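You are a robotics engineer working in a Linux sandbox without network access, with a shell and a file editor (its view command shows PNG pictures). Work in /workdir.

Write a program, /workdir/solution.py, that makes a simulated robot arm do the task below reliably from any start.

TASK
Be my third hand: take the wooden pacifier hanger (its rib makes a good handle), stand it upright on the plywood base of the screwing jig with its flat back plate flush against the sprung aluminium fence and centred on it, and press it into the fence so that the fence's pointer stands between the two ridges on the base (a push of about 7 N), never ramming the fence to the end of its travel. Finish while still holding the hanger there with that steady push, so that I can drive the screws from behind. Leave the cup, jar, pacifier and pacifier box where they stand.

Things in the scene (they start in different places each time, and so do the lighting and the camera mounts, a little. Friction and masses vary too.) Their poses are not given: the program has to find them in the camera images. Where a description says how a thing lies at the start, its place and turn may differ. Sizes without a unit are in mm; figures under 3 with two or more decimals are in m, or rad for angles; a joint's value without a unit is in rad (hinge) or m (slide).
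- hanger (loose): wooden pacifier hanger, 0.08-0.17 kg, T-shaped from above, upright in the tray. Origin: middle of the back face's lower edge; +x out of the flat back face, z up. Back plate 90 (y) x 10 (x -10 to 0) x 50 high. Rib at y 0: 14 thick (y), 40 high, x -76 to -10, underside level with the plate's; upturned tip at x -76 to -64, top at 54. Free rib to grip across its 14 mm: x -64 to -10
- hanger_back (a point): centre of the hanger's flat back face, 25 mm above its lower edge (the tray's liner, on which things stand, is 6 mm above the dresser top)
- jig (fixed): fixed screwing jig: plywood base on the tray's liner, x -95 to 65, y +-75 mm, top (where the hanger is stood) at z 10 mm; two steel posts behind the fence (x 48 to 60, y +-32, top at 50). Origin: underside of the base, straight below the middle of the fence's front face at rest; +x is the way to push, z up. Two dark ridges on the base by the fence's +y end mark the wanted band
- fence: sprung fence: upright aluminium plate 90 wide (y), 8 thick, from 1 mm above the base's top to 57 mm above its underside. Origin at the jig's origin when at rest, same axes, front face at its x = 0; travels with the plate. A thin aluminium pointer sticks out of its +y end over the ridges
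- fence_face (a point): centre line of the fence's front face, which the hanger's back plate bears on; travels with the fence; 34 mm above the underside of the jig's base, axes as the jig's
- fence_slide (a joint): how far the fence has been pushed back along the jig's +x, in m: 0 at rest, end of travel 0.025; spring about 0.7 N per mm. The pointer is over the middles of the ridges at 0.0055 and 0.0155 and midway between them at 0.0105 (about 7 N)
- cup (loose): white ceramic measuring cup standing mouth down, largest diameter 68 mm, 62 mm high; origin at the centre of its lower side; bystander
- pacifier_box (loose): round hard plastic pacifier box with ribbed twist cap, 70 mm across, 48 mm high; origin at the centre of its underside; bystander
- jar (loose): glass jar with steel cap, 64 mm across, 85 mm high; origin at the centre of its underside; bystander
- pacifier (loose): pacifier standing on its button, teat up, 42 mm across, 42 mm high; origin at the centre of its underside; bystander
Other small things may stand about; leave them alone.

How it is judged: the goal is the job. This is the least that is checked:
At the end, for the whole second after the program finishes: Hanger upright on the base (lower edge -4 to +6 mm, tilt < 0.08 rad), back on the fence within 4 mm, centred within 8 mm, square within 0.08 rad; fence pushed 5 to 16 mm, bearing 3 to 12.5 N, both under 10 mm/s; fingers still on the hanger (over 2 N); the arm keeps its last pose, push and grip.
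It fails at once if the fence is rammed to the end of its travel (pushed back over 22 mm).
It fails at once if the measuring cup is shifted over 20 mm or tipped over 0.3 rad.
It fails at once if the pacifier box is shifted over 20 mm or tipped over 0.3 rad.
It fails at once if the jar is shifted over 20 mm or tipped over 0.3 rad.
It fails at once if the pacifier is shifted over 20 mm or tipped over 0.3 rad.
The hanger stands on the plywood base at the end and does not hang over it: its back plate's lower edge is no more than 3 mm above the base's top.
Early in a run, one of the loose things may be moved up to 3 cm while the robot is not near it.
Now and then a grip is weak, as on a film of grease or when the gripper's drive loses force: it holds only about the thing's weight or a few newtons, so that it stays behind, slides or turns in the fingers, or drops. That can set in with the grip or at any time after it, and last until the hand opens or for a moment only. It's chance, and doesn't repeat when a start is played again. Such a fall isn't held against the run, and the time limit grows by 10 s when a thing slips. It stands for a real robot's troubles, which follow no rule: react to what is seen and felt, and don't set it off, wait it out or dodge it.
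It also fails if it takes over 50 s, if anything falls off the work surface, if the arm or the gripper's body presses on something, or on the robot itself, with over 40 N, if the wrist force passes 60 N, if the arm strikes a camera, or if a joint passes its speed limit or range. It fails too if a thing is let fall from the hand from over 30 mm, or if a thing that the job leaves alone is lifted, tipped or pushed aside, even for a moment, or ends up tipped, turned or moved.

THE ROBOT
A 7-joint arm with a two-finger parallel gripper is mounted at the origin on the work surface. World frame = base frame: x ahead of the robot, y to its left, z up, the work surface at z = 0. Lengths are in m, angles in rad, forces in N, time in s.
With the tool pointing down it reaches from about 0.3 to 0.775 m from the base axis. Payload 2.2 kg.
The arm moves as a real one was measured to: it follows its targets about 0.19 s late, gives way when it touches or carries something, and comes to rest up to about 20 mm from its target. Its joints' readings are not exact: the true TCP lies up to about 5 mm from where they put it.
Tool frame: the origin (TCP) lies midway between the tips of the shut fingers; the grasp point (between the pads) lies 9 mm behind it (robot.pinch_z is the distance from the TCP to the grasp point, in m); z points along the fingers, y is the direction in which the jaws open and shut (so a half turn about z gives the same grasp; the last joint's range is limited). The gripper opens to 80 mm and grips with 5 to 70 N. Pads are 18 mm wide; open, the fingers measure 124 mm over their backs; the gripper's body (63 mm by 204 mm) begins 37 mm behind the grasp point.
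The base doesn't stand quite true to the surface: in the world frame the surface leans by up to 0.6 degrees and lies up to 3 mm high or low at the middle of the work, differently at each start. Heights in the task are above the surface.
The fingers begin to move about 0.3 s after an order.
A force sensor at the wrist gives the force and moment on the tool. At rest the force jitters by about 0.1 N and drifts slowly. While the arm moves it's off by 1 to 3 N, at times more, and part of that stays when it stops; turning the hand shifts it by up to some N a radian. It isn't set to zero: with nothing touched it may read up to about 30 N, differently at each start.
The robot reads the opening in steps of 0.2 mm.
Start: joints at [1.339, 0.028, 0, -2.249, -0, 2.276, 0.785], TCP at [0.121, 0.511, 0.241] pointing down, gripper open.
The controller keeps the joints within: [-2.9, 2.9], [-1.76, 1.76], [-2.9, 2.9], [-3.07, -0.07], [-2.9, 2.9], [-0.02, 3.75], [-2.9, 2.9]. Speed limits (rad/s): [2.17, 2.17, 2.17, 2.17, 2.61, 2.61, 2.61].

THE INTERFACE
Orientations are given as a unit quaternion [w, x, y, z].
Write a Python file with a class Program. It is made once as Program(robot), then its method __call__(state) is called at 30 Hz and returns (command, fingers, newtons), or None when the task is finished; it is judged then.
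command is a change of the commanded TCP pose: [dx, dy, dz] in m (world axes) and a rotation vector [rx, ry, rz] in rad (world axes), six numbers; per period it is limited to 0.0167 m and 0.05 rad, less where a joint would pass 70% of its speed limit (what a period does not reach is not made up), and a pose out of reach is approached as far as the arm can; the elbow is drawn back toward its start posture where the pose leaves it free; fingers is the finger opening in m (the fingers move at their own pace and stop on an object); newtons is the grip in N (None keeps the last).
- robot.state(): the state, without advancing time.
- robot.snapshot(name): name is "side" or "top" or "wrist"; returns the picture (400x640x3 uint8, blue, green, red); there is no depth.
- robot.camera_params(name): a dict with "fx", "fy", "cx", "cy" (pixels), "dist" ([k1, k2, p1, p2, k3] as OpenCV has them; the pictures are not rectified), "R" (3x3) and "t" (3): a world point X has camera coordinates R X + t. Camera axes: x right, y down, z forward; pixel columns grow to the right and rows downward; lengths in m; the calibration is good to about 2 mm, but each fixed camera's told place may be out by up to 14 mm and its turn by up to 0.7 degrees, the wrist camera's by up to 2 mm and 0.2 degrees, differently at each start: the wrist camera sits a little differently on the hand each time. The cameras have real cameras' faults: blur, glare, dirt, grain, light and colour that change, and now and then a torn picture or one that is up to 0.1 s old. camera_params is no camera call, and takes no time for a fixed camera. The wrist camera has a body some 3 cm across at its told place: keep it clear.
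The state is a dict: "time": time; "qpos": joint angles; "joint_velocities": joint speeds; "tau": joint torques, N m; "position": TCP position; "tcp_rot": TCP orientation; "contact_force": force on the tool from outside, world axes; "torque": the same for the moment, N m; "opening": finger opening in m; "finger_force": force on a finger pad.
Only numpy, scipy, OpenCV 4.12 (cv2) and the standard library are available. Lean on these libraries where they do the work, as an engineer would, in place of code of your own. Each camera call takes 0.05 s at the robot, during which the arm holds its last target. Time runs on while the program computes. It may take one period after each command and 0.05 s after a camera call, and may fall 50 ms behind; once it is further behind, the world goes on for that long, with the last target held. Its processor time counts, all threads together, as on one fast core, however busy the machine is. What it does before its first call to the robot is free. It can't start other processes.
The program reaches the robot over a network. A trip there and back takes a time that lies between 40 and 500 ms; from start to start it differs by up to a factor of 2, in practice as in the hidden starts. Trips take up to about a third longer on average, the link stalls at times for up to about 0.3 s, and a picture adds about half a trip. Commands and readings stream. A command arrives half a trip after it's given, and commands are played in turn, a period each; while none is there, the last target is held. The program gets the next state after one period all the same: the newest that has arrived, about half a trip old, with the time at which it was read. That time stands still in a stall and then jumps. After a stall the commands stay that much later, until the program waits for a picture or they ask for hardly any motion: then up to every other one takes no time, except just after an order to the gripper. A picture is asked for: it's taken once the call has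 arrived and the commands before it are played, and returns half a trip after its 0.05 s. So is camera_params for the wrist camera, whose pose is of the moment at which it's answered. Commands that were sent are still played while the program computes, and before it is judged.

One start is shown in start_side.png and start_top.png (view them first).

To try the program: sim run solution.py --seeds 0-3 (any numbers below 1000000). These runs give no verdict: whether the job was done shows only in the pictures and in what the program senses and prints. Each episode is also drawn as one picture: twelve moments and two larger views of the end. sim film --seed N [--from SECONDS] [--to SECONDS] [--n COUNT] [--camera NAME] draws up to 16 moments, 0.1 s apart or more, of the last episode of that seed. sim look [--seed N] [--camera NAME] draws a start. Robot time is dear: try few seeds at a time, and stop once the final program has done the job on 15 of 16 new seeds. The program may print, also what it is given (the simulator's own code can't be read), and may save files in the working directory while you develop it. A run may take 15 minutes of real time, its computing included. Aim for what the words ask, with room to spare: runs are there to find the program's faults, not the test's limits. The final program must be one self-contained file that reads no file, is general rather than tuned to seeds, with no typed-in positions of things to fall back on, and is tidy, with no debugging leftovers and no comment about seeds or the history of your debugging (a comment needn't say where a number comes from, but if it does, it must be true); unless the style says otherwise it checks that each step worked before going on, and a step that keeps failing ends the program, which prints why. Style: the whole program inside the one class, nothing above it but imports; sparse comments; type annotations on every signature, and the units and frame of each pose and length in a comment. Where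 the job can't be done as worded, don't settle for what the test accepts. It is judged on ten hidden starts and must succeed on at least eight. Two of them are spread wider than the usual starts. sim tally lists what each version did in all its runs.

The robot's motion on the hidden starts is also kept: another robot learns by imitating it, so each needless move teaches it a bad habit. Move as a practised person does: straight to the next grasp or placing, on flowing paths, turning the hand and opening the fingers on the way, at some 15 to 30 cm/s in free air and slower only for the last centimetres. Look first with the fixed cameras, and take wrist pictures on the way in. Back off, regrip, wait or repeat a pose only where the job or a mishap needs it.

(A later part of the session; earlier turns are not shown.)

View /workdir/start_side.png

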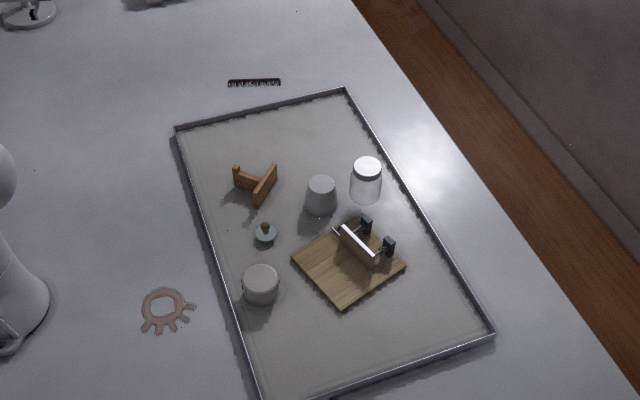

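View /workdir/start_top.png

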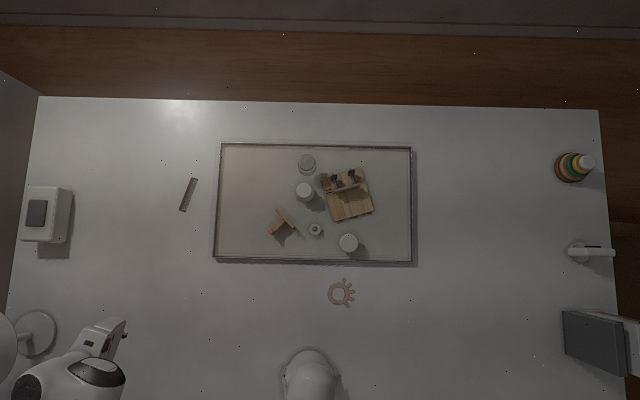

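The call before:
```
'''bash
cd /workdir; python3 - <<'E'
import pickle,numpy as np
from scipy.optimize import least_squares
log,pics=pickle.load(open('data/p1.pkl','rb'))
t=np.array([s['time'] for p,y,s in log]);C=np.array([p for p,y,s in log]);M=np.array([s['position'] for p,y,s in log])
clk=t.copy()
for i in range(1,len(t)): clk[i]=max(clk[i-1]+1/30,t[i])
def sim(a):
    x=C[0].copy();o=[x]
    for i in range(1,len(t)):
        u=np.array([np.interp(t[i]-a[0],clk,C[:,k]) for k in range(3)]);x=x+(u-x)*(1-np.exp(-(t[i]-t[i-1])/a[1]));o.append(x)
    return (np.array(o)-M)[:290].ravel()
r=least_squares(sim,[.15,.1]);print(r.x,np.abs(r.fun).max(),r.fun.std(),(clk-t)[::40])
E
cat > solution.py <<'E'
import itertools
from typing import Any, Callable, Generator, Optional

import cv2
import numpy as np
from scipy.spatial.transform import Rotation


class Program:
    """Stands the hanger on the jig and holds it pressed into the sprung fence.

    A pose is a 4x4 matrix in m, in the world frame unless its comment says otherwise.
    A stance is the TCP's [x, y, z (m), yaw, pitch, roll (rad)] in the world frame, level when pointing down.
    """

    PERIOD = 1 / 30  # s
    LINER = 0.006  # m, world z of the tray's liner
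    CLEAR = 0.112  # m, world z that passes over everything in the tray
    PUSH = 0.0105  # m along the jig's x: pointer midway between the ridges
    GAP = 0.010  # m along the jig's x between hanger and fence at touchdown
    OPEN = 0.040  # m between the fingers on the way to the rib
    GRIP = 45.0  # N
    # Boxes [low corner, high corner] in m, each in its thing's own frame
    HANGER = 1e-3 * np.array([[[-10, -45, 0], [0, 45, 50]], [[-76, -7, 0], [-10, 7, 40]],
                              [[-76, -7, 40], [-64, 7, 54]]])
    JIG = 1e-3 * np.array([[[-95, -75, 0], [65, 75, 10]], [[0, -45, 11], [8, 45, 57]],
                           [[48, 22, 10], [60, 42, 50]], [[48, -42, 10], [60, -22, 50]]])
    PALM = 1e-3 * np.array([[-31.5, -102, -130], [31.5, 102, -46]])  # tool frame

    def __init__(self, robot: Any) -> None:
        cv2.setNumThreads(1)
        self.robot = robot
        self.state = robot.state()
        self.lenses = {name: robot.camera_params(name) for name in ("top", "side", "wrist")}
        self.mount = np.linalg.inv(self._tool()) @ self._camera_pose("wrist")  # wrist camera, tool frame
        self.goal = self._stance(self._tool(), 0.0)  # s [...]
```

View /workdir/m.png

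```text
[0.26527761 0.0091634 ] 0.01830530559950916 0.00488012751462209 [0.         0.02503333 0.02496667 0.00833333 0.00836667 0.00836667
 0.0084     0.00836667 0.00833333 0.0084     0.00833333 0.00836667
 0.0084     0.00833333 0.00836667 0.0084     0.00833333 0.00836667]
seed 0: ran (15.62 s, 0.35 s of it while the program computed)
  peaks : {'wrist_N': 7.6, 'joint_speed': 0.56}
seed 1: ran (14.1 s, 0.36 s of it while the program computed)
  peaks : {'wrist_N': 8.35, 'joint_speed': 0.56}
seed 2: ran (13.44 s, 0.37 s of it while the program computed)
  peaks : {'wrist_N': 3.96, 'joint_speed': 0.38}
    10.1 s: the jig or the hanger's place in the hand could not be made out
    10.6 s: x
    11.1 s: x
    11.6 s: x
    12.1 s: x
    Giving up: x
seed 0 drawn, picture: /workdir/pics/film_30_0.png
seed 1 drawn, picture: /workdir/pics/film_30_1.png
seed 2 drawn, picture: /workdir/pics/film_30_2.png
3 run
0 4.6 3 0.87 [ 568.7 -244.2    4.4   95.6    0.4   -0. ] d [ 1.   1.3 -1.6 -0.2  0.4 -0. ]
   jar [646.  -38.6  89.4] 0.17 [ 44.  -18.   -1.6]
0 10.0 3 0.74 [592.7 134.5  98.9 -21.2   1.4  -1. ] d [ 3.2 -0.1  0.4  0.2  0.7  0.1]
0 10.0 4 0.70 [615.6 123.    7.3 -18.6  -0.2  -0. ] d [ 3.7  0.4  1.3  1.6 -0.2 -0. ]
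1 3.7 3 0.94 [655.5 108.9   2.4 -58.6   0.1   0. ] d [ 1.2 -0.4 -3.6  0.5  0.1  0. ]
   jar [456.5  -2.4  87.4] 0.39 [22.   2.  -3.6]
1 8.4 3 0.93 [ 517.7 -205.2  101.5   18.9    1.3    0.9] d [-2.9  2.   0.8 -0.   0.7 -0. ]
1 8.4 4 0.78 [ 546.4 -206.3    2.7   18.8    0.2   -0.2] d [ 3.9  0.4 -3.3  0.5  0.2 -0.2]
2 4.6 3 0.90 [ 532.9 -182.6    0.5 -132.6   -0.1    0.1] d [-3.2  0.1 -5.5 -0.5 -0.1  0.1]
   jar [477.7 -54.7  85.5] 0.72 [-10.   -6.   -5.5]
2 9.5 3 0.33 [625.1  79.8  97.3 -16.9   1.    0.7] d [ 4.2  0.7  1.5  0.5 -0.2  0.4]
2 9.5 4 0.38 [622.6  67.1   3.5 -15.9  -0.1   0. ] d [-0.9 -0.7 -2.5  1.  -0.1  0. ]
2 9.8 3 0.35 [626.4  78.8  94.5 -16.5   0.8   0.6] d [4.1 0.8 1.3 0.6 0.  0.4]
2 9.8 4 0.36 [623.1  67.5   4.3 -15.9  -0.1   0. ] d [-0.6 -0.1 -1.7  1.  -0.1  0. ]
2 10.0 3 0.35 [627.1  79.1  94.5 -16.3   0.7   0.6] d [4.1 0.8 1.2 0.6 0.1 0.4]
2 10.0 4 0.39 [622.7  67.5   4.2 -15.9  -0.1   0. ] d [-1.  -0.3 -1.8  1.  -0.1  0. ]
2.00 _pick/_play [284.2 228.2 237.2  83.7   0.3   0. ] [-34.9  77.7  -1.   -3.    1.    0.7] e [-3.9 13.7 -1.9] F [-0.4  0.2  0. ] 39.9 0.0
2.10 _pick/_play [298.8 203.1 237.2  84.3   0.3   0. ] [-34.9  75.9  -0.9  -2.9   0.7   0.7] e [-4.  14.5 -1.9] F [-0.8  0.4  0.9] 39.9 0.0
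2.19 _pick/_play [313.4 178.  237.2  84.9   0.2   0. ] [-36.1  76.5  -0.9  -2.8   0.4   0.6] e [-4.  15.2 -2. ] F [-1.1  0.5 -0.2] 39.9 0.0
2.30 _pick/_play [327.9 152.9 237.2  85.6   0.2   0. ] [-35.   73.   -0.9  -2.7   0.    0.5] e [-4.1 16.  -2. ] F [-0.5  1.6  0.9] 39.9 0.0
2.40 _pick/_play [342.5 127.9 237.2  86.2   0.2   0. ] [-35.2  71.7  -0.7  -2.6  -0.3   0.4] e [-4.2 16.6 -2. ] F [-0.4  0.1 -1.1] 39.9 0.0
2.50 _pick/_play [357.  102.8 237.2  86.8   0.2   0. ] [-35.6  70.7  -0.5  -2.5  -0.6   0.3] e [-4.3 17.2 -2.1] F [-1.   0.2 -0.7] 39.9 0.0
2.60 _pick/_play [371.6  77.7 237.2  87.4   0.2   0. ] [-37.   69.4  -0.9  -2.5  -0.8   0.3] e [-4.4 17.7 -2.1] F [-0.7 -0.8 -0.1] 39.9 0.0
2.70 _pick/_play [386.2  52.6 237.2  88.    0.2   0. ] [-40.6  68.   -2.1  -2.4  -1.    0.4] e [-4.7 18.2 -2.2] F [-0.7  1.2 -1.4] 39.9 0.0
2.80 _pick/_play [400.7  27.5 237.2  88.7   0.2   0. ] [-44.3  67.5  -1.5  -2.3  -1.4   0.4] e [-5.1 18.6 -2.3] F [ 0.3  0.2 -1.7] 39.9 0.0
2.90 _pick/_play [415.3   2.5 237.2  89.3   0.1   0. ] [-47.1  67.6   0.7  -2.2  -2.    0.1] e [-5.7 19.  -2.3] F [-0.1 -0.5  0.5] 39.9 0.0
3.00 _pick/_play [429.8 -22.6 237.1  89.9   0.1   0. ] [-48.9  67.2   2.9  -2.1  -2.2  -0.1] e [-6.4 19.5 -2.2] F [-1.5 -1.5  0.7] 39.9 0.0
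3.10 _pick/_play [444.4 -47.7 235.4  90.5   0.1   0. ] [-50.1  66.1   5.9  -1.9  -2.   -0.3] e [-7.1 19.8 -2. ] F [0.4 1.7 0.7] 39.9 0.0
3.20 _pick/_play [458.9 -72.8 230.6  91.1   0.1   0. ] [-51.1  65.   11.6  -1.8  -1.6  -0.3] e [-7.9 20.2 -1.8] F [-1.2 -0.4 -0.2] 39.9 0.0
3.30 _pick/_play [473.5 -97.9 222.1  91.8   0.1   0. ] [-51.5  65.2  20.4  -1.7  -1.7  -0.3] e [-8.7 20.5 -1.5] F [-0.5 -0.3 -0.3] 39.9 0.0
3.40 _pick/_play [ 488.1 -122.9  210.4   92.4    0.1    0. ] [-51.6  65.9  31.2  -1.8  -1.8  -0.4] e [-9.5 20.8 -1. ] F [-1.5 -0.4  1.1] 39.9 0.0
3.50 _pick/_play [ 502.6 -148.   197.3   93.     0.1    0. ] [-51.5  66.8  41.3  -1.8  -2.1  -0.6] e [-10.3  21.2  -0.4] F [ 0.2  0.9 -0.6] 39.9 0.0
3.60 _pick/_play [ 517.2 -173.1  183.9   93.6    0.     0. ] [-51.3  67.8  48.5  -1.9  -2.4  -0.8] e [-11.1  21.6   0.4] F [-1.6  0.3 -1.1] 39.9 0.0
3.69 _pick/_play [ 531.7 -198.2  170.6   94.2    0.     0. ] [-52.2  70.3  53.6  -2.1  -2.4  -1. ] e [-11.7  22.    1.3] F [-0.9 -0.4  0.7] 39.9 0.0
3.79 _pick/_play [ 545.5 -222.   157.3   94.8    0.     0. ] [-51.1  68.   55.8  -2.1  -2.   -1.1] e [-12.5  22.4   2.3] F [-0.8 -0.8  0.6] 39.9 0.0
3.90 _pick/_play [ 556.7 -241.2  144.7   95.3    0.     0. ] [-45.7  59.   54.7  -1.9  -1.3  -1. ] e [-13.2  22.8   3.5] F [-0.5 -0.4 -1.2] 39.9 0.0
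4.00 _pick/_play [ 564.  -253.7  134.5   95.6    0.     0. ] [-37.3  46.3  50.8  -1.4  -0.5  -0.7] e [-13.9  23.1   4.5] F [-1.8  1.  -0. ] 39.9 0.0
4.10 _pick/_play [ 567.4 -259.6  127.8   95.8    0.     0. ] [-25.6  27.8  41.8  -0.9   0.2  -0.4] e [-14.4  23.2   5.6] F [ 0.1 -1.   0.2] 39.9 0.0
4.20 _pick/_play [ 568.1 -260.9  124.7   95.8    0.     0. ] [-13.8   7.8  28.2  -0.3   0.8   0. ] e [-14.8  22.9   6.6] F [ 0.8 -1.6  1. ] 39.9 0.0
4.30 _pick/_play [ 568.1 -260.9  124.    95.8    0.     0. ] [-4.9 -8.3 12.8  0.1  1.1  0.5] e [-15.   21.8   7.2] F [ 0.2 -1.1 -0. ] 39.9 0.0
4.40 _pick/_wait [ 568.1 -260.9  124.    95.8    0.     0. ] [  0.7 -17.4  -0.3   0.3   1.1   1. ] e [-14.8  19.1   6.9] F [-1.2 -0.3 -0.8] 39.9 0.0
4.67 _pick/_play [ 568.2 -261.2  124.    95.8    0.     0. ] [  9.  -16.6 -12.2   0.5   0.1   0.8] e [-12.6  14.    3.6] F [-0.9 -0.1 -0.2] 39.9 0.0
4.78 _pick/_play [ 569.  -265.4  123.    95.8    0.     0. ] [  9.9 -10.9 -11.2   0.6  -0.1   0.6] e [-10.3  10.7   1. ] F [-0.9 -0.1 -0.1] 39.9 0.0
4.87 _pick/_play [ 570.7 -274.   118.1   95.7    0.     0. ] [ 8.9 -1.3 -6.2  0.8 -0.2  0.5] e [-8.5  8.7 -0.8] F [-0.6 -0.3 -0.2] 39.9 0.0
4.97 _pick/_play [ 572.2 -281.5  107.3   95.6    0.     0. ] [ 8.   7.2  5.1  1.2 -0.2  0.4] e [-6.5  7.1 -2.7] F [-0.7  0.3 -0.4] 39.9 0.0
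5.08 _pick/_play [ 572.7 -284.    91.2   95.6    0.     0. ] [ 6.8  8.2 21.6  1.3 -0.4  0.4] e [-5.4  6.8 -3.4] F [-0.6  0.2 -0.1] 39.9 0.0
5.17 _pick/_play [ 572.7 -284.    72.1   95.6    0.     0. ] [ 5.1  3.9 39.1  1.  -0.5  0.2] e [-4.8  6.8 -3.1] F [-1.1 -0.8  0. ] 39.9 0.0
5.27 _pick/_play [ 572.6 -283.8   53.6   95.6    0.     0. ] [ 3.6 -0.8 53.6  0.6 -0.6 -0. ] e [-4.6  6.6 -2.3] F [-0.3 -1.1  1.2] 39.9 0.0
5.38 _pick/_play [ 572.4 -281.7   39.    95.6    0.     0. ] [ 2.5 -6.4 56.2  0.2 -0.7 -0.3] e [-4.4  6.3 -0.9] F [-0.9  0.   1.3] 39.9 0.0
5.47 _pick/_play [ 572.  -277.2   30.3   95.6    0.     0. ] [  1.8 -11.3  46.9   0.2  -0.6  -0.2] e [-4.3  5.9  0.5] F [-0.9 -0.3  0.8] 39.9 0.0
5.58 _pick/_play [ 571.6 -273.4   27.    95.6    0.     0. ] [  0.7 -13.3  29.4   0.3  -0.5  -0.1] e [-4.3  5.5  1.5] F [-1.3 -0.1  0.7] 39.9 0.0
5.67 _pick/_play [ 571.5 -272.1   26.6   95.6    0.     0. ] [ -0.4 -10.8  11.2   0.6  -0.5   0.1] e [-4.4  5.   1.8] F [-0.3 -0.  -0.2] 39.9 0.0
5.78 _pick/_wait [ 571.4 -272.1   26.6   95.6    0.     0. ] [-0.5 -6.5 -1.   1.  -0.4  0.3] e [-4.5  4.5  1.3] F [-0.9 -0.4 -1. ] 39.9 0.0
5.88 _pick/_wait [ 571.4 -272.1   26.6   95.6    0.     0. ] [ 0.4 -3.  -6.   1.2 -0.3  0.3] e [-4.5  4.1 -0.2] F [-0.4  0.  -0.5] 39.9 0.0
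5.97 _pick/_wait [ 571.4 -272.1   26.6   95.6    0.     0. ] [ 1.7 -1.5 -6.5  1.2 -0.2  0.2] e [-4.2  4.  -1.7] F [-0.5 -0.1  0.1] 39.9 0.0
6.08 _pick/_wait [ 571.4 -272.1   26.6   95.6    0.     0. ] [ 2.2 -1.6 -6.7  1.1 -0.1  0.2] e [-3.7  3.8 -2.9] F [-0.7  0.6 -0. ] 39.9 0.0
6.17 _pick/_wait [ 571.4 -272.1   26.6   95.6    0.     0. ] [ 2.3 -2.2 -6.8  0.9  0.   0.2] e [-3.3  3.4 -4.1] F [-0.8  0.2  0.1] 38.5 0.0
6.28 _pick/_wait [ 571.4 -272.1   26.6   95.6    0.     0. ] [ 2.4 -2.8 -6.2  0.7  0.1  0.1] e [-2.9  2.9 -5.2] F [-1.   0.1 -0.3] 29.9 0.0
6.38 _pick/_wait [ 571.4 -272.1   26.6   95.6    0.     0. ] [ 2.7 -3.2 -5.1  0.5  0.1  0.1] e [-2.4  2.3 -6.1] F [-0.4  0.2 -0.2] 20.1 0.0
6.47 _carry/_play [ 571.4 -272.1   26.9   95.6    0.     0. ] [ 3.1 -3.4 -4.4  0.3  0.1  0. ] e [-1.8  1.6 -6.8] F [-0.9  0.3 -1.3] 13.9 44.8
6.58 _carry/_play [ 571.4 -272.1   30.6   95.6    0.     0. ] [ 3.2 -3.  -8.2  0.2  0.1  0. ] e [-1.2  1.  -7.6] F [-1.   0.2 -1.7] 13.9 44.8
6.67 _carry/_play [ 571.4 -272.1   41.4   95.6    0.     0. ] [  3.3  -2.6 -19.2   0.1   0.    0.1] e [-0.6  0.6 -8.4] F [-0.8  0.3 -1.7] 13.9 44.8
6.78 _carry/_play [ 571.4 -272.1   59.6   95.6    0.     0. ] [  3.7  -2.4 -36.4   0.1   0.1   0. ] e [-0.2  0.3 -9.4] F [-1.1  0.2 -2.5] 13.9 44.8
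6.88 _carry/_play [ 571.4 -272.1   82.1   95.6    0.     0. ] [  4.8  -2.9 -54.4   0.1   0.3  -0.2] e [  0.2   0.1 -10.6] F [-0.6  0.3 -2.1] 13.9 44.8
6.97 _carry/_play [ 571.4 -272.1  103.6   95.6    0.     0. ] [  7.1  -4.  -65.3   0.1   0.7  -0.6] e [  0.7  -0.2 -11.9] F [-0.8  0.2 -2.6] 13.9 44.8
7.08 _carry/_play [ 571.5 -271.9  119.5   95.6    0.     0. ] [  9.1  -4.6 -63.3   0.1   0.9  -0.9] e [  1.3  -0.5 -13.2] F [-0.8  0.2 -2.1] 13.9 44.8
7.17 _carry/_play [ 571.5 -269.5  127.8   94.9    0.     0. ] [ 10.8  -6.9 -47.6   0.8   0.8  -1.1] e [  1.9  -0.7 -14.3] F [-1.2  0.8 -1.5] 13.9 44.8
7.28 _carry/_play [ 571.5 -262.2  129.8   92.9    0.     0. ] [ 11.3 -13.8 -24.4   2.7   0.6  -1.2] e [  2.8  -1.1 -15. ] F [-0.6 -0.5 -1.8] 13.9 44.8
7.38 _carry/_play [ 571.7 -249.   129.9   89.2    0.     0. ] [ 10.  -25.9  -4.    6.    0.5  -1.4] e [  3.6  -1.5 -14.8] F [-0.1 -0.1 -0.2] 13.9 44.8
7.47 _carry/_play [ 571.9 -230.6  129.9   84.     0.     0. ] [  7.8 -40.8   7.4   9.9   0.3  -1.5] e [  4.2  -2.1 -14.1] F [-0.8  0.  -0.1] 13.9 44.8
7.58 _carry/_play [ 572.1 -209.5  129.9   78.2    0.     0. ] [  5.2 -54.1   9.9  13.2  -0.1  -1.4] e [  4.5  -2.6 -13.5] F [-0.1 -0.5 -1.9] 13.9 44.8
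7.67 _carry/_play [ 572.3 -188.1  129.9   72.2    0.     0. ] [  2.5 -61.8   7.3  15.2  -0.5  -0.7] e [  4.6  -3.2 -13.2] F [-2.1 -1.  -1.9] 13.9 44.8
7.78 _carry/_play [ 572.5 -166.6  129.9   66.2    0.     0. ] [  1.4 -63.1   3.8  16.1  -0.8   0.1] e [  4.7  -3.7 -13. ] F [-0.9 -0.1 -2. ] 13.9 44.8
7.88 _carry/_play [ 572.7 -145.2  129.9   60.2    0.     0. ] [  2.  -60.3   1.8  16.5  -0.7   0.7] e [  4.8  -4.1 -12.9] F [ 0.2  1.2 -0.8] 13.9 44.8
7.97 _carry/_play [ 572.9 -123.7  129.9   54.2    0.     0. ] [  3.2 -56.6   1.4  16.7  -0.6   0.9] e [  4.9  -4.4 -12.9] F [-0.7  0.  -2.1] 13.9 44.8
8.07 _carry/_play [ 573.1 -102.3  129.9   48.2    0.     0. ] [  3.7 -53.8   1.6  16.8  -0.4   1. ] e [  5.   -4.5 -12.8] F [ 0.3  1.7 -2.2] 13.9 44.8
8.18 _carry/_play [573.4 -80.9 129.9  42.2   0.    0. ] [  3.4 -52.3   2.2  16.8  -0.2   1. ] e [  5.1  -4.6 -12.8] F [-0.8  1.1 -1.4] 13.9 44.8
8.27 _carry/_play [573.6 -59.4 129.9  36.3   0.    0. ] [  2.7 -53.7   2.6  17.2   0.    1. ] e [  5.2  -4.7 -12.7] F [ 1.  -0.2 -1.9] 13.9 44.8
8.38 _carry/_play [573.8 -38.  129.9  30.3   0.    0. ] [  1.8 -51.8   2.9  16.6   0.3   1. ] e [  5.3  -4.7 -12.6] F [-0.2 -1.8 -1.4] 13.9 44.8
8.47 _carry/_play [574.  -16.5 129.9  24.3   0.    0. ] [  1.1 -51.8   3.1  16.5   0.5   0.9] e [  5.3  -4.8 -12.5] F [-0.6 -0.9 -1. ] 13.9 44.8
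8.57 _carry/_play [574.2   4.9 129.9  18.3   0.    0. ] [  0.4 -51.6   3.2  16.4   0.7   0.8] e [  5.4  -4.9 -12.4] F [ 1.1 -1.  -3.2] 13.9 44.8
8.68 _carry/_play [574.4  26.4 129.9  12.3   0.    0. ] [ -0.2 -51.4   3.2  16.3   0.8   0.6] e [  5.4  -4.9 -12.3] F [ 1.5 -1.7 -2.6] 13.9 44.8
8.77 _carry/_play [574.6  47.8 129.9   6.3   0.    0. ] [ -0.7 -53.1   3.2  16.7   1.    0.5] e [  5.4  -5.  -12.2] F [ 2.8 -0.8 -2. ] 13.9 44.8
8.88 _carry/_play [574.9  69.2 129.9   0.3   0.    0. ] [ -1.3 -51.3   3.2  16.2   1.1   0.3] e [  5.4  -5.  -12.1] F [ 0.7 -0.9 -3.2] 13.9 44.8
8.97 _carry/_play [575.1  90.7 129.9  -5.6   0.    0. ] [ -2.6 -51.3   3.2  16.1   1.1   0.1] e [  5.3  -5.1 -12. ] F [ 1.1 -2.3 -0.2] 13.9 44.8
9.07 _carry/_play [575.3 110.8 129.9 -11.3   0.    0. ] [ -4.6 -50.3   3.2  15.6   1.1  -0.1] e [  5.2  -5.1 -11.9] F [ 0.9 -2.1 -1.1] 13.9 44.8
9.18 _carry/_play [575.4 126.9 129.3 -15.8   0.    0. ] [ -7.3 -45.4   3.9  14.1   1.   -0.2] e [  5.   -5.2 -11.8] F [ 1.  -1.7 -2. ] 13.9 44.8
9.28 _carry/_play [575.5 137.2 125.  -18.6   0.    0. ] [ -9.4 -35.1   9.3  11.1   0.9  -0.3] e [  4.7  -5.3 -11.7] F [ 1.3 -1.6 -1.4] 13.9 44.8
9.38 _carry/_play [575.6 141.9 117.4 -19.9   0.    0. ] [-10.8 -20.8  18.8   7.2   0.6  -0.3] e [  4.3  -5.3 -11.5] F [ 0.7 -1.4 -1.1] 13.9 44.8
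9.45 _carry/_play [575.6 142.8 111.4 -20.2   0.    0. ] [-11.6 -10.1  25.5   4.3   0.4  -0.3] e [  3.9  -5.1 -11.1] F [ 1.2 -0.9 -0.1] 13.9 44.8
9.57 _carry/_play [575.6 142.8 109.9 -20.2   0.    0. ] [-12.9   1.8  23.9   0.9   0.5  -0.4] e [  3.1  -4.7 -10. ] F [ 1.3 -1.  -1.2] 13.9 44.8
9.68 _carry/_wait [575.6 142.8 109.9 -20.2   0.    0. ] [-13.5   4.4  18.2  -0.5   0.7  -0.7] e [ 1.5 -3.9 -8.3] F [ 1.4 -2.1 -0.8] 13.9 44.8
9.77 _carry/_play [575.6 142.8 109.9 -20.2  -0.   -0. ] [-11.2   3.3   5.3  -1.3   0.7  -1.1] e [-1.2 -3.  -6.5] F [ 0.8 -1.6 -1.7] 13.9 44.8
10.06 _carry/_play [575.7 142.1 109.9 -20.   -0.1  -0. ] [-9.6  3.2  3.9 -1.6  0.7 -1.1] e [-3.5 -2.4 -5.6] F [ 1.1 -1.3 -1.8] 13.9 44.8
10.16 _carry/_play [575.9 140.1 108.5 -19.6  -0.4  -0. ] [-8.5  4.6  4.9 -2.1  0.9 -1. ] e [-5. -2. -5.] F [ 0.9 -1.3 -1.9] 13.9 44.8
10.26 _carry/_play [576.2 137.7 102.9 -19.   -0.7  -0.1] [-7.   6.7 10.4 -2.7  1.  -0.8] e [-5.8 -1.7 -4.5] F [ 0.5 -1.8 -1.9] 13.9 44.8
10.36 _carry/_play [576.3 136.6  92.2 -18.8  -0.9  -0.1] [-5.1  6.9 20.5 -3.   0.8 -0.6] e [-6.3 -1.4 -4. ] F [ 0.9 -2.3 -1.3] 13.9 44.8
10.46 _carry/_play [576.3 136.5  77.6 -18.8  -0.9  -0.1] [-3.   5.1 32.8 -2.9  0.4 -0.5] e [-6.6 -1.  -3.3] F [ 1.2 -1.5 -1.7] 13.9 44.8
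10.56 _carry/_play [576.3 136.5  62.5 -18.8  -0.9  -0.1] [-1.2  3.1 42.2 -2.6  0.1 -0.3] e [-6.7 -0.8 -2.4] F [ 1.6 -2.1 -0.6] 13.9 44.8
10.66 _carry/_play [576.3 136.5  50.3 -18.8  -0.9  -0.1] [-0.4  1.6 43.9 -2.3 -0.1 -0.3] e [-6.7 -0.7 -1.4] F [ 2.  -3.  -0.2] 13.9 44.8
10.76 _carry/_play [576.3 136.5  43.  -18.8  -0.9  -0.1] [-0.9  0.5 36.2 -2.  -0.2 -0.3] e [-6.7 -0.7 -0.4] F [ 0.3 -2.8 -0. ] 13.9 44.8
10.86 _carry/_play [576.3 136.5  40.4 -18.8  -0.9  -0.1] [-2.5 -0.1 22.  -1.8 -0.2 -0.5] e [-6.9 -0.7  0.4] F [ 0.3 -2.7 -2.2] 13.9 44.8
10.96 _carry/_play [576.3 136.5  40.3 -18.8  -0.9  -0.1] [-3.9 -0.4  7.6 -1.6 -0.1 -0.6] e [-7.3 -0.8  0.5] F [ 2.  -1.9 -2.8] 13.9 44.8
11.06 arry/_touch_down/_play [576.3 136.5  39.4 -18.8  -0.9  -0.1] [-4.1 -0.3 -1.2 -1.4  0.  -0.6] e [-8.  -0.8 -0.2] F [ 1.2 -1.7 -2.3] 13.9 44.8
11.16 arry/_touch_down/_play [576.3 136.5  37.8 -18.8  -0.9  -0.1] [-3.2  0.  -3.5 -1.2  0.  -0.6] e [-8.6 -0.8 -1.6] F [-3.  -2.7  5.4] 13.9 44.8
11.25 _press/_play [576.4 136.4  37.8 -18.8  -0.9  -0.1] [-1.5  0.5 -2.3 -1.1 -0.1 -0.4] e [-8.8 -0.8 -1.6] F [ 0.9 -1.7 -1.6] 13.9 44.8
11.36 _press/_play [577.3 136.2  37.8 -18.8  -0.9  -0.1] [-0.5  1.1 -1.2 -0.9 -0.2 -0.2] e [-8.7 -0.6 -1.6] F [ 0.7 -2.  -1.8] 13.9 44.8
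11.46 _press/_play [579.2 135.5  37.8 -18.8  -0.9  -0.1] [-1.7  1.6 -0.8 -0.8 -0.2 -0.1] e [-8.4 -0.4 -1.6] F [ 1.2 -2.  -2. ] 13.9 44.8
11.56 _press/_play [582.3 134.5  37.8 -18.8  -0.9  -0.1] [-4.4  2.3 -0.6 -0.7 -0.2 -0.1] e [-8.2 -0.3 -1.6] F [ 0.8 -1.8 -1.7] 13.9 44.8
11.66 _press/_play [586.1 133.2  37.8 -18.8  -0.9  -0.1] [-7.4  3.1 -0.4 -0.7 -0.3 -0.1] e [-8.3 -0.2 -1.6] F [ 0.8 -2.  -1.5] 13.9 44.8
11.76 _press/_play [589.8 132.   37.8 -18.8  -0.9  -0.1] [-9.5  3.7 -0.1 -0.7 -0.4 -0. ] e [-8.6 -0.  -1.6] F [ 0.9 -2.2 -1.4] 13.9 44.8
11.85 _press/_play [592.9 130.9  37.8 -18.8  -0.9  -0.1] [-9.8  3.7  0.1 -0.7 -0.5  0.1] e [-8.8  0.1 -1.6] F [ 0.3 -2.1 -1.4] 13.9 44.8
11.96 _press/_play [594.8 130.3  37.8 -18.8  -0.9  -0.1] [-8.8  3.4 -0.2 -0.7 -0.6  0.2] e [-9.3  0.4 -1.6] F [-1.  -1.3 -1.2] 13.9 44.8
12.06 _press/_play [595.7 130.   37.8 -18.8  -0.9  -0.1] [-7.7  3.4 -1.  -0.7 -0.7  0.3] e [-9.9  0.7 -1.6] F [-2.9 -0.7 -1. ] 13.9 44.8
12.16 _press/_play [595.8 130.   37.8 -18.8  -0.9  -0.1] [-6.7  3.4 -1.8 -0.6 -0.6  0.3] e [-10.7   1.2  -1.6] F [-3.5 -0.6 -0.8] 13.9 44.8
12.26 _press/_wait [595.8 130.   37.8 -18.8  -0.9  -0.1] [-5.9  3.5 -2.4 -0.6 -0.5  0.3] e [-11.7   1.8  -1.6] F [-4.2 -0.1 -0.5] 13.9 44.8
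12.36 _press/_wait [595.8 130.   37.8 -18.8  -0.9  -0.1] [-5.3  3.4 -2.6 -0.6 -0.4  0.3] e [-12.7   2.5  -1.6] F [-4.5 -0.1 -0.4] 13.9 44.8
12.46 _press/_wait [595.8 130.   37.8 -18.8  -0.9  -0.1] [-4.9  3.2 -2.7 -0.6 -0.3  0.3] e [-13.7   3.1  -1.6] F [-5.1 -0.  -0.2] 13.9 44.8
12.56 _press/_wait [595.8 130.   37.8 -18.8  -0.9  -0.1] [-4.4  3.1 -2.6 -0.6 -0.2  0.3] e [-14.5   3.7  -1.6] F [-5.   0.3 -0.2] 13.9 44.8
12.66 _press/_wait [595.8 130.   37.8 -18.8  -0.9  -0.1] [-4.   2.9 -2.6 -0.6 -0.2  0.3] e [-15.3   4.3  -1.6] F [-5.1  0.1  0. ] 13.9 44.8
12.76 _press/_wait [595.8 130.   37.8 -18.8  -0.9  -0.1] [-3.5  2.7 -2.6 -0.6 -0.1  0.3] e [-15.9   4.8  -1.6] F [-5.5  0.4  0.2] 13.9 44.8
12.85 _press/_wait [595.8 130.   37.8 -18.8  -0.9  -0.1] [-3.2  2.6 -2.5 -0.6 -0.   0.3] e [-16.2   5.   -1.6] F [-5.7  0.5  0.2] 13.9 44.8
12.96 _press/_wait [595.8 130.   37.8 -18.8  -0.9  -0.1] [-2.8  2.4 -2.5 -0.6  0.   0.3] e [-16.2   5.   -1.6] F [-5.7  0.4  0.4] 13.9 44.8
13.06 _press/_wait [595.8 130.   37.8 -18.8  -0.9  -0.1] [-2.6  2.4 -2.5 -0.6  0.   0.3] e [-16.2   5.   -1.6] F [-5.8  0.4  0.4] 13.9 44.8
13.29 _press/_wait [595.8 130.   37.8 -18.8  -0.9  -0.1] [-2.5  2.4 -2.5 -0.6  0.1  0.3] e [-16.2   5.   -1.6] F [-6.   0.5  0.4] 13.9 44.8
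13.39 _press/_wait [595.8 130.   37.8 -18.8  -0.9  -0.1] [-2.5  2.3 -2.5 -0.6  0.1  0.3] e [-16.2   5.   -1.6] F [-6.   0.4  0.5] 13.9 44.8
13.49 _press/_wait [595.8 130.   37.8 -18.8  -0.9  -0.1] [-2.5  2.3 -2.4 -0.6  0.1  0.3] e [-16.2   5.   -1.6] F [-6.2  0.5  0.5] 13.9 44.8
13.59 _press/_wait [595.8 130.   37.8 -18.8  -0.9  -0.1] [-2.5  2.3 -2.5 -0.5  0.1  0.3] e [-16.2   5.   -1.6] F [-6.1  0.5  0.4] 13.9 44.8
13.69 _press/_wait [595.8 130.   37.8 -18.8  -0.9  -0.1] [-2.5  2.3 -2.5 -0.5  0.1  0.3] e [-16.2   5.   -1.6] F [-6.   0.6  0.5] 13.9 44.8
13.79 _press/_wait [595.8 130.   37.8 -18.8  -0.9  -0.1] [-2.5  2.3 -2.5 -0.5  0.1  0.3] e [-16.2   5.   -1.6] F [-6.1  0.4  0.5] 13.9 44.8
13.89 _press/_wait [595.8 130.   37.8 -18.8  -0.9  -0.1] [-2.5  2.3 -2.5 -0.5  0.1  0.3] e [-16.2   5.   -1.6] F [-6.   0.6  0.4] 13.9 44.8
13.99 _press/_wait [595.8 130.   37.8 -18.8  -0.9  -0.1] [-2.4  2.3 -2.5 -0.5  0.1  0.3] e [-16.2   5.   -1.6] F [-6.2  0.6  0.6] 13.9 44.8
14.08 _press/_wait [595.8 130.   37.8 -18.8  -0.9  -0.1] [-2.4  2.3 -2.5 -0.4  0.1  0.3] e [-16.2   5.   -1.6] F [-6.2  0.7  0.6] 13.9 44.8
14.19 _press/_wait [595.8 130.   37.8 -18.8  -0.9  -0.1] [-2.4  2.3 -2.5 -0.4  0.1  0.3] e [-16.2   5.   -1.6] F [-6.2  0.6  0.6] 13.9 44.8
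<stdin>:10: RuntimeWarning: overflow encountered in multiply
<stdin>:10: RuntimeWarning: invalid value encountered in multiply
```

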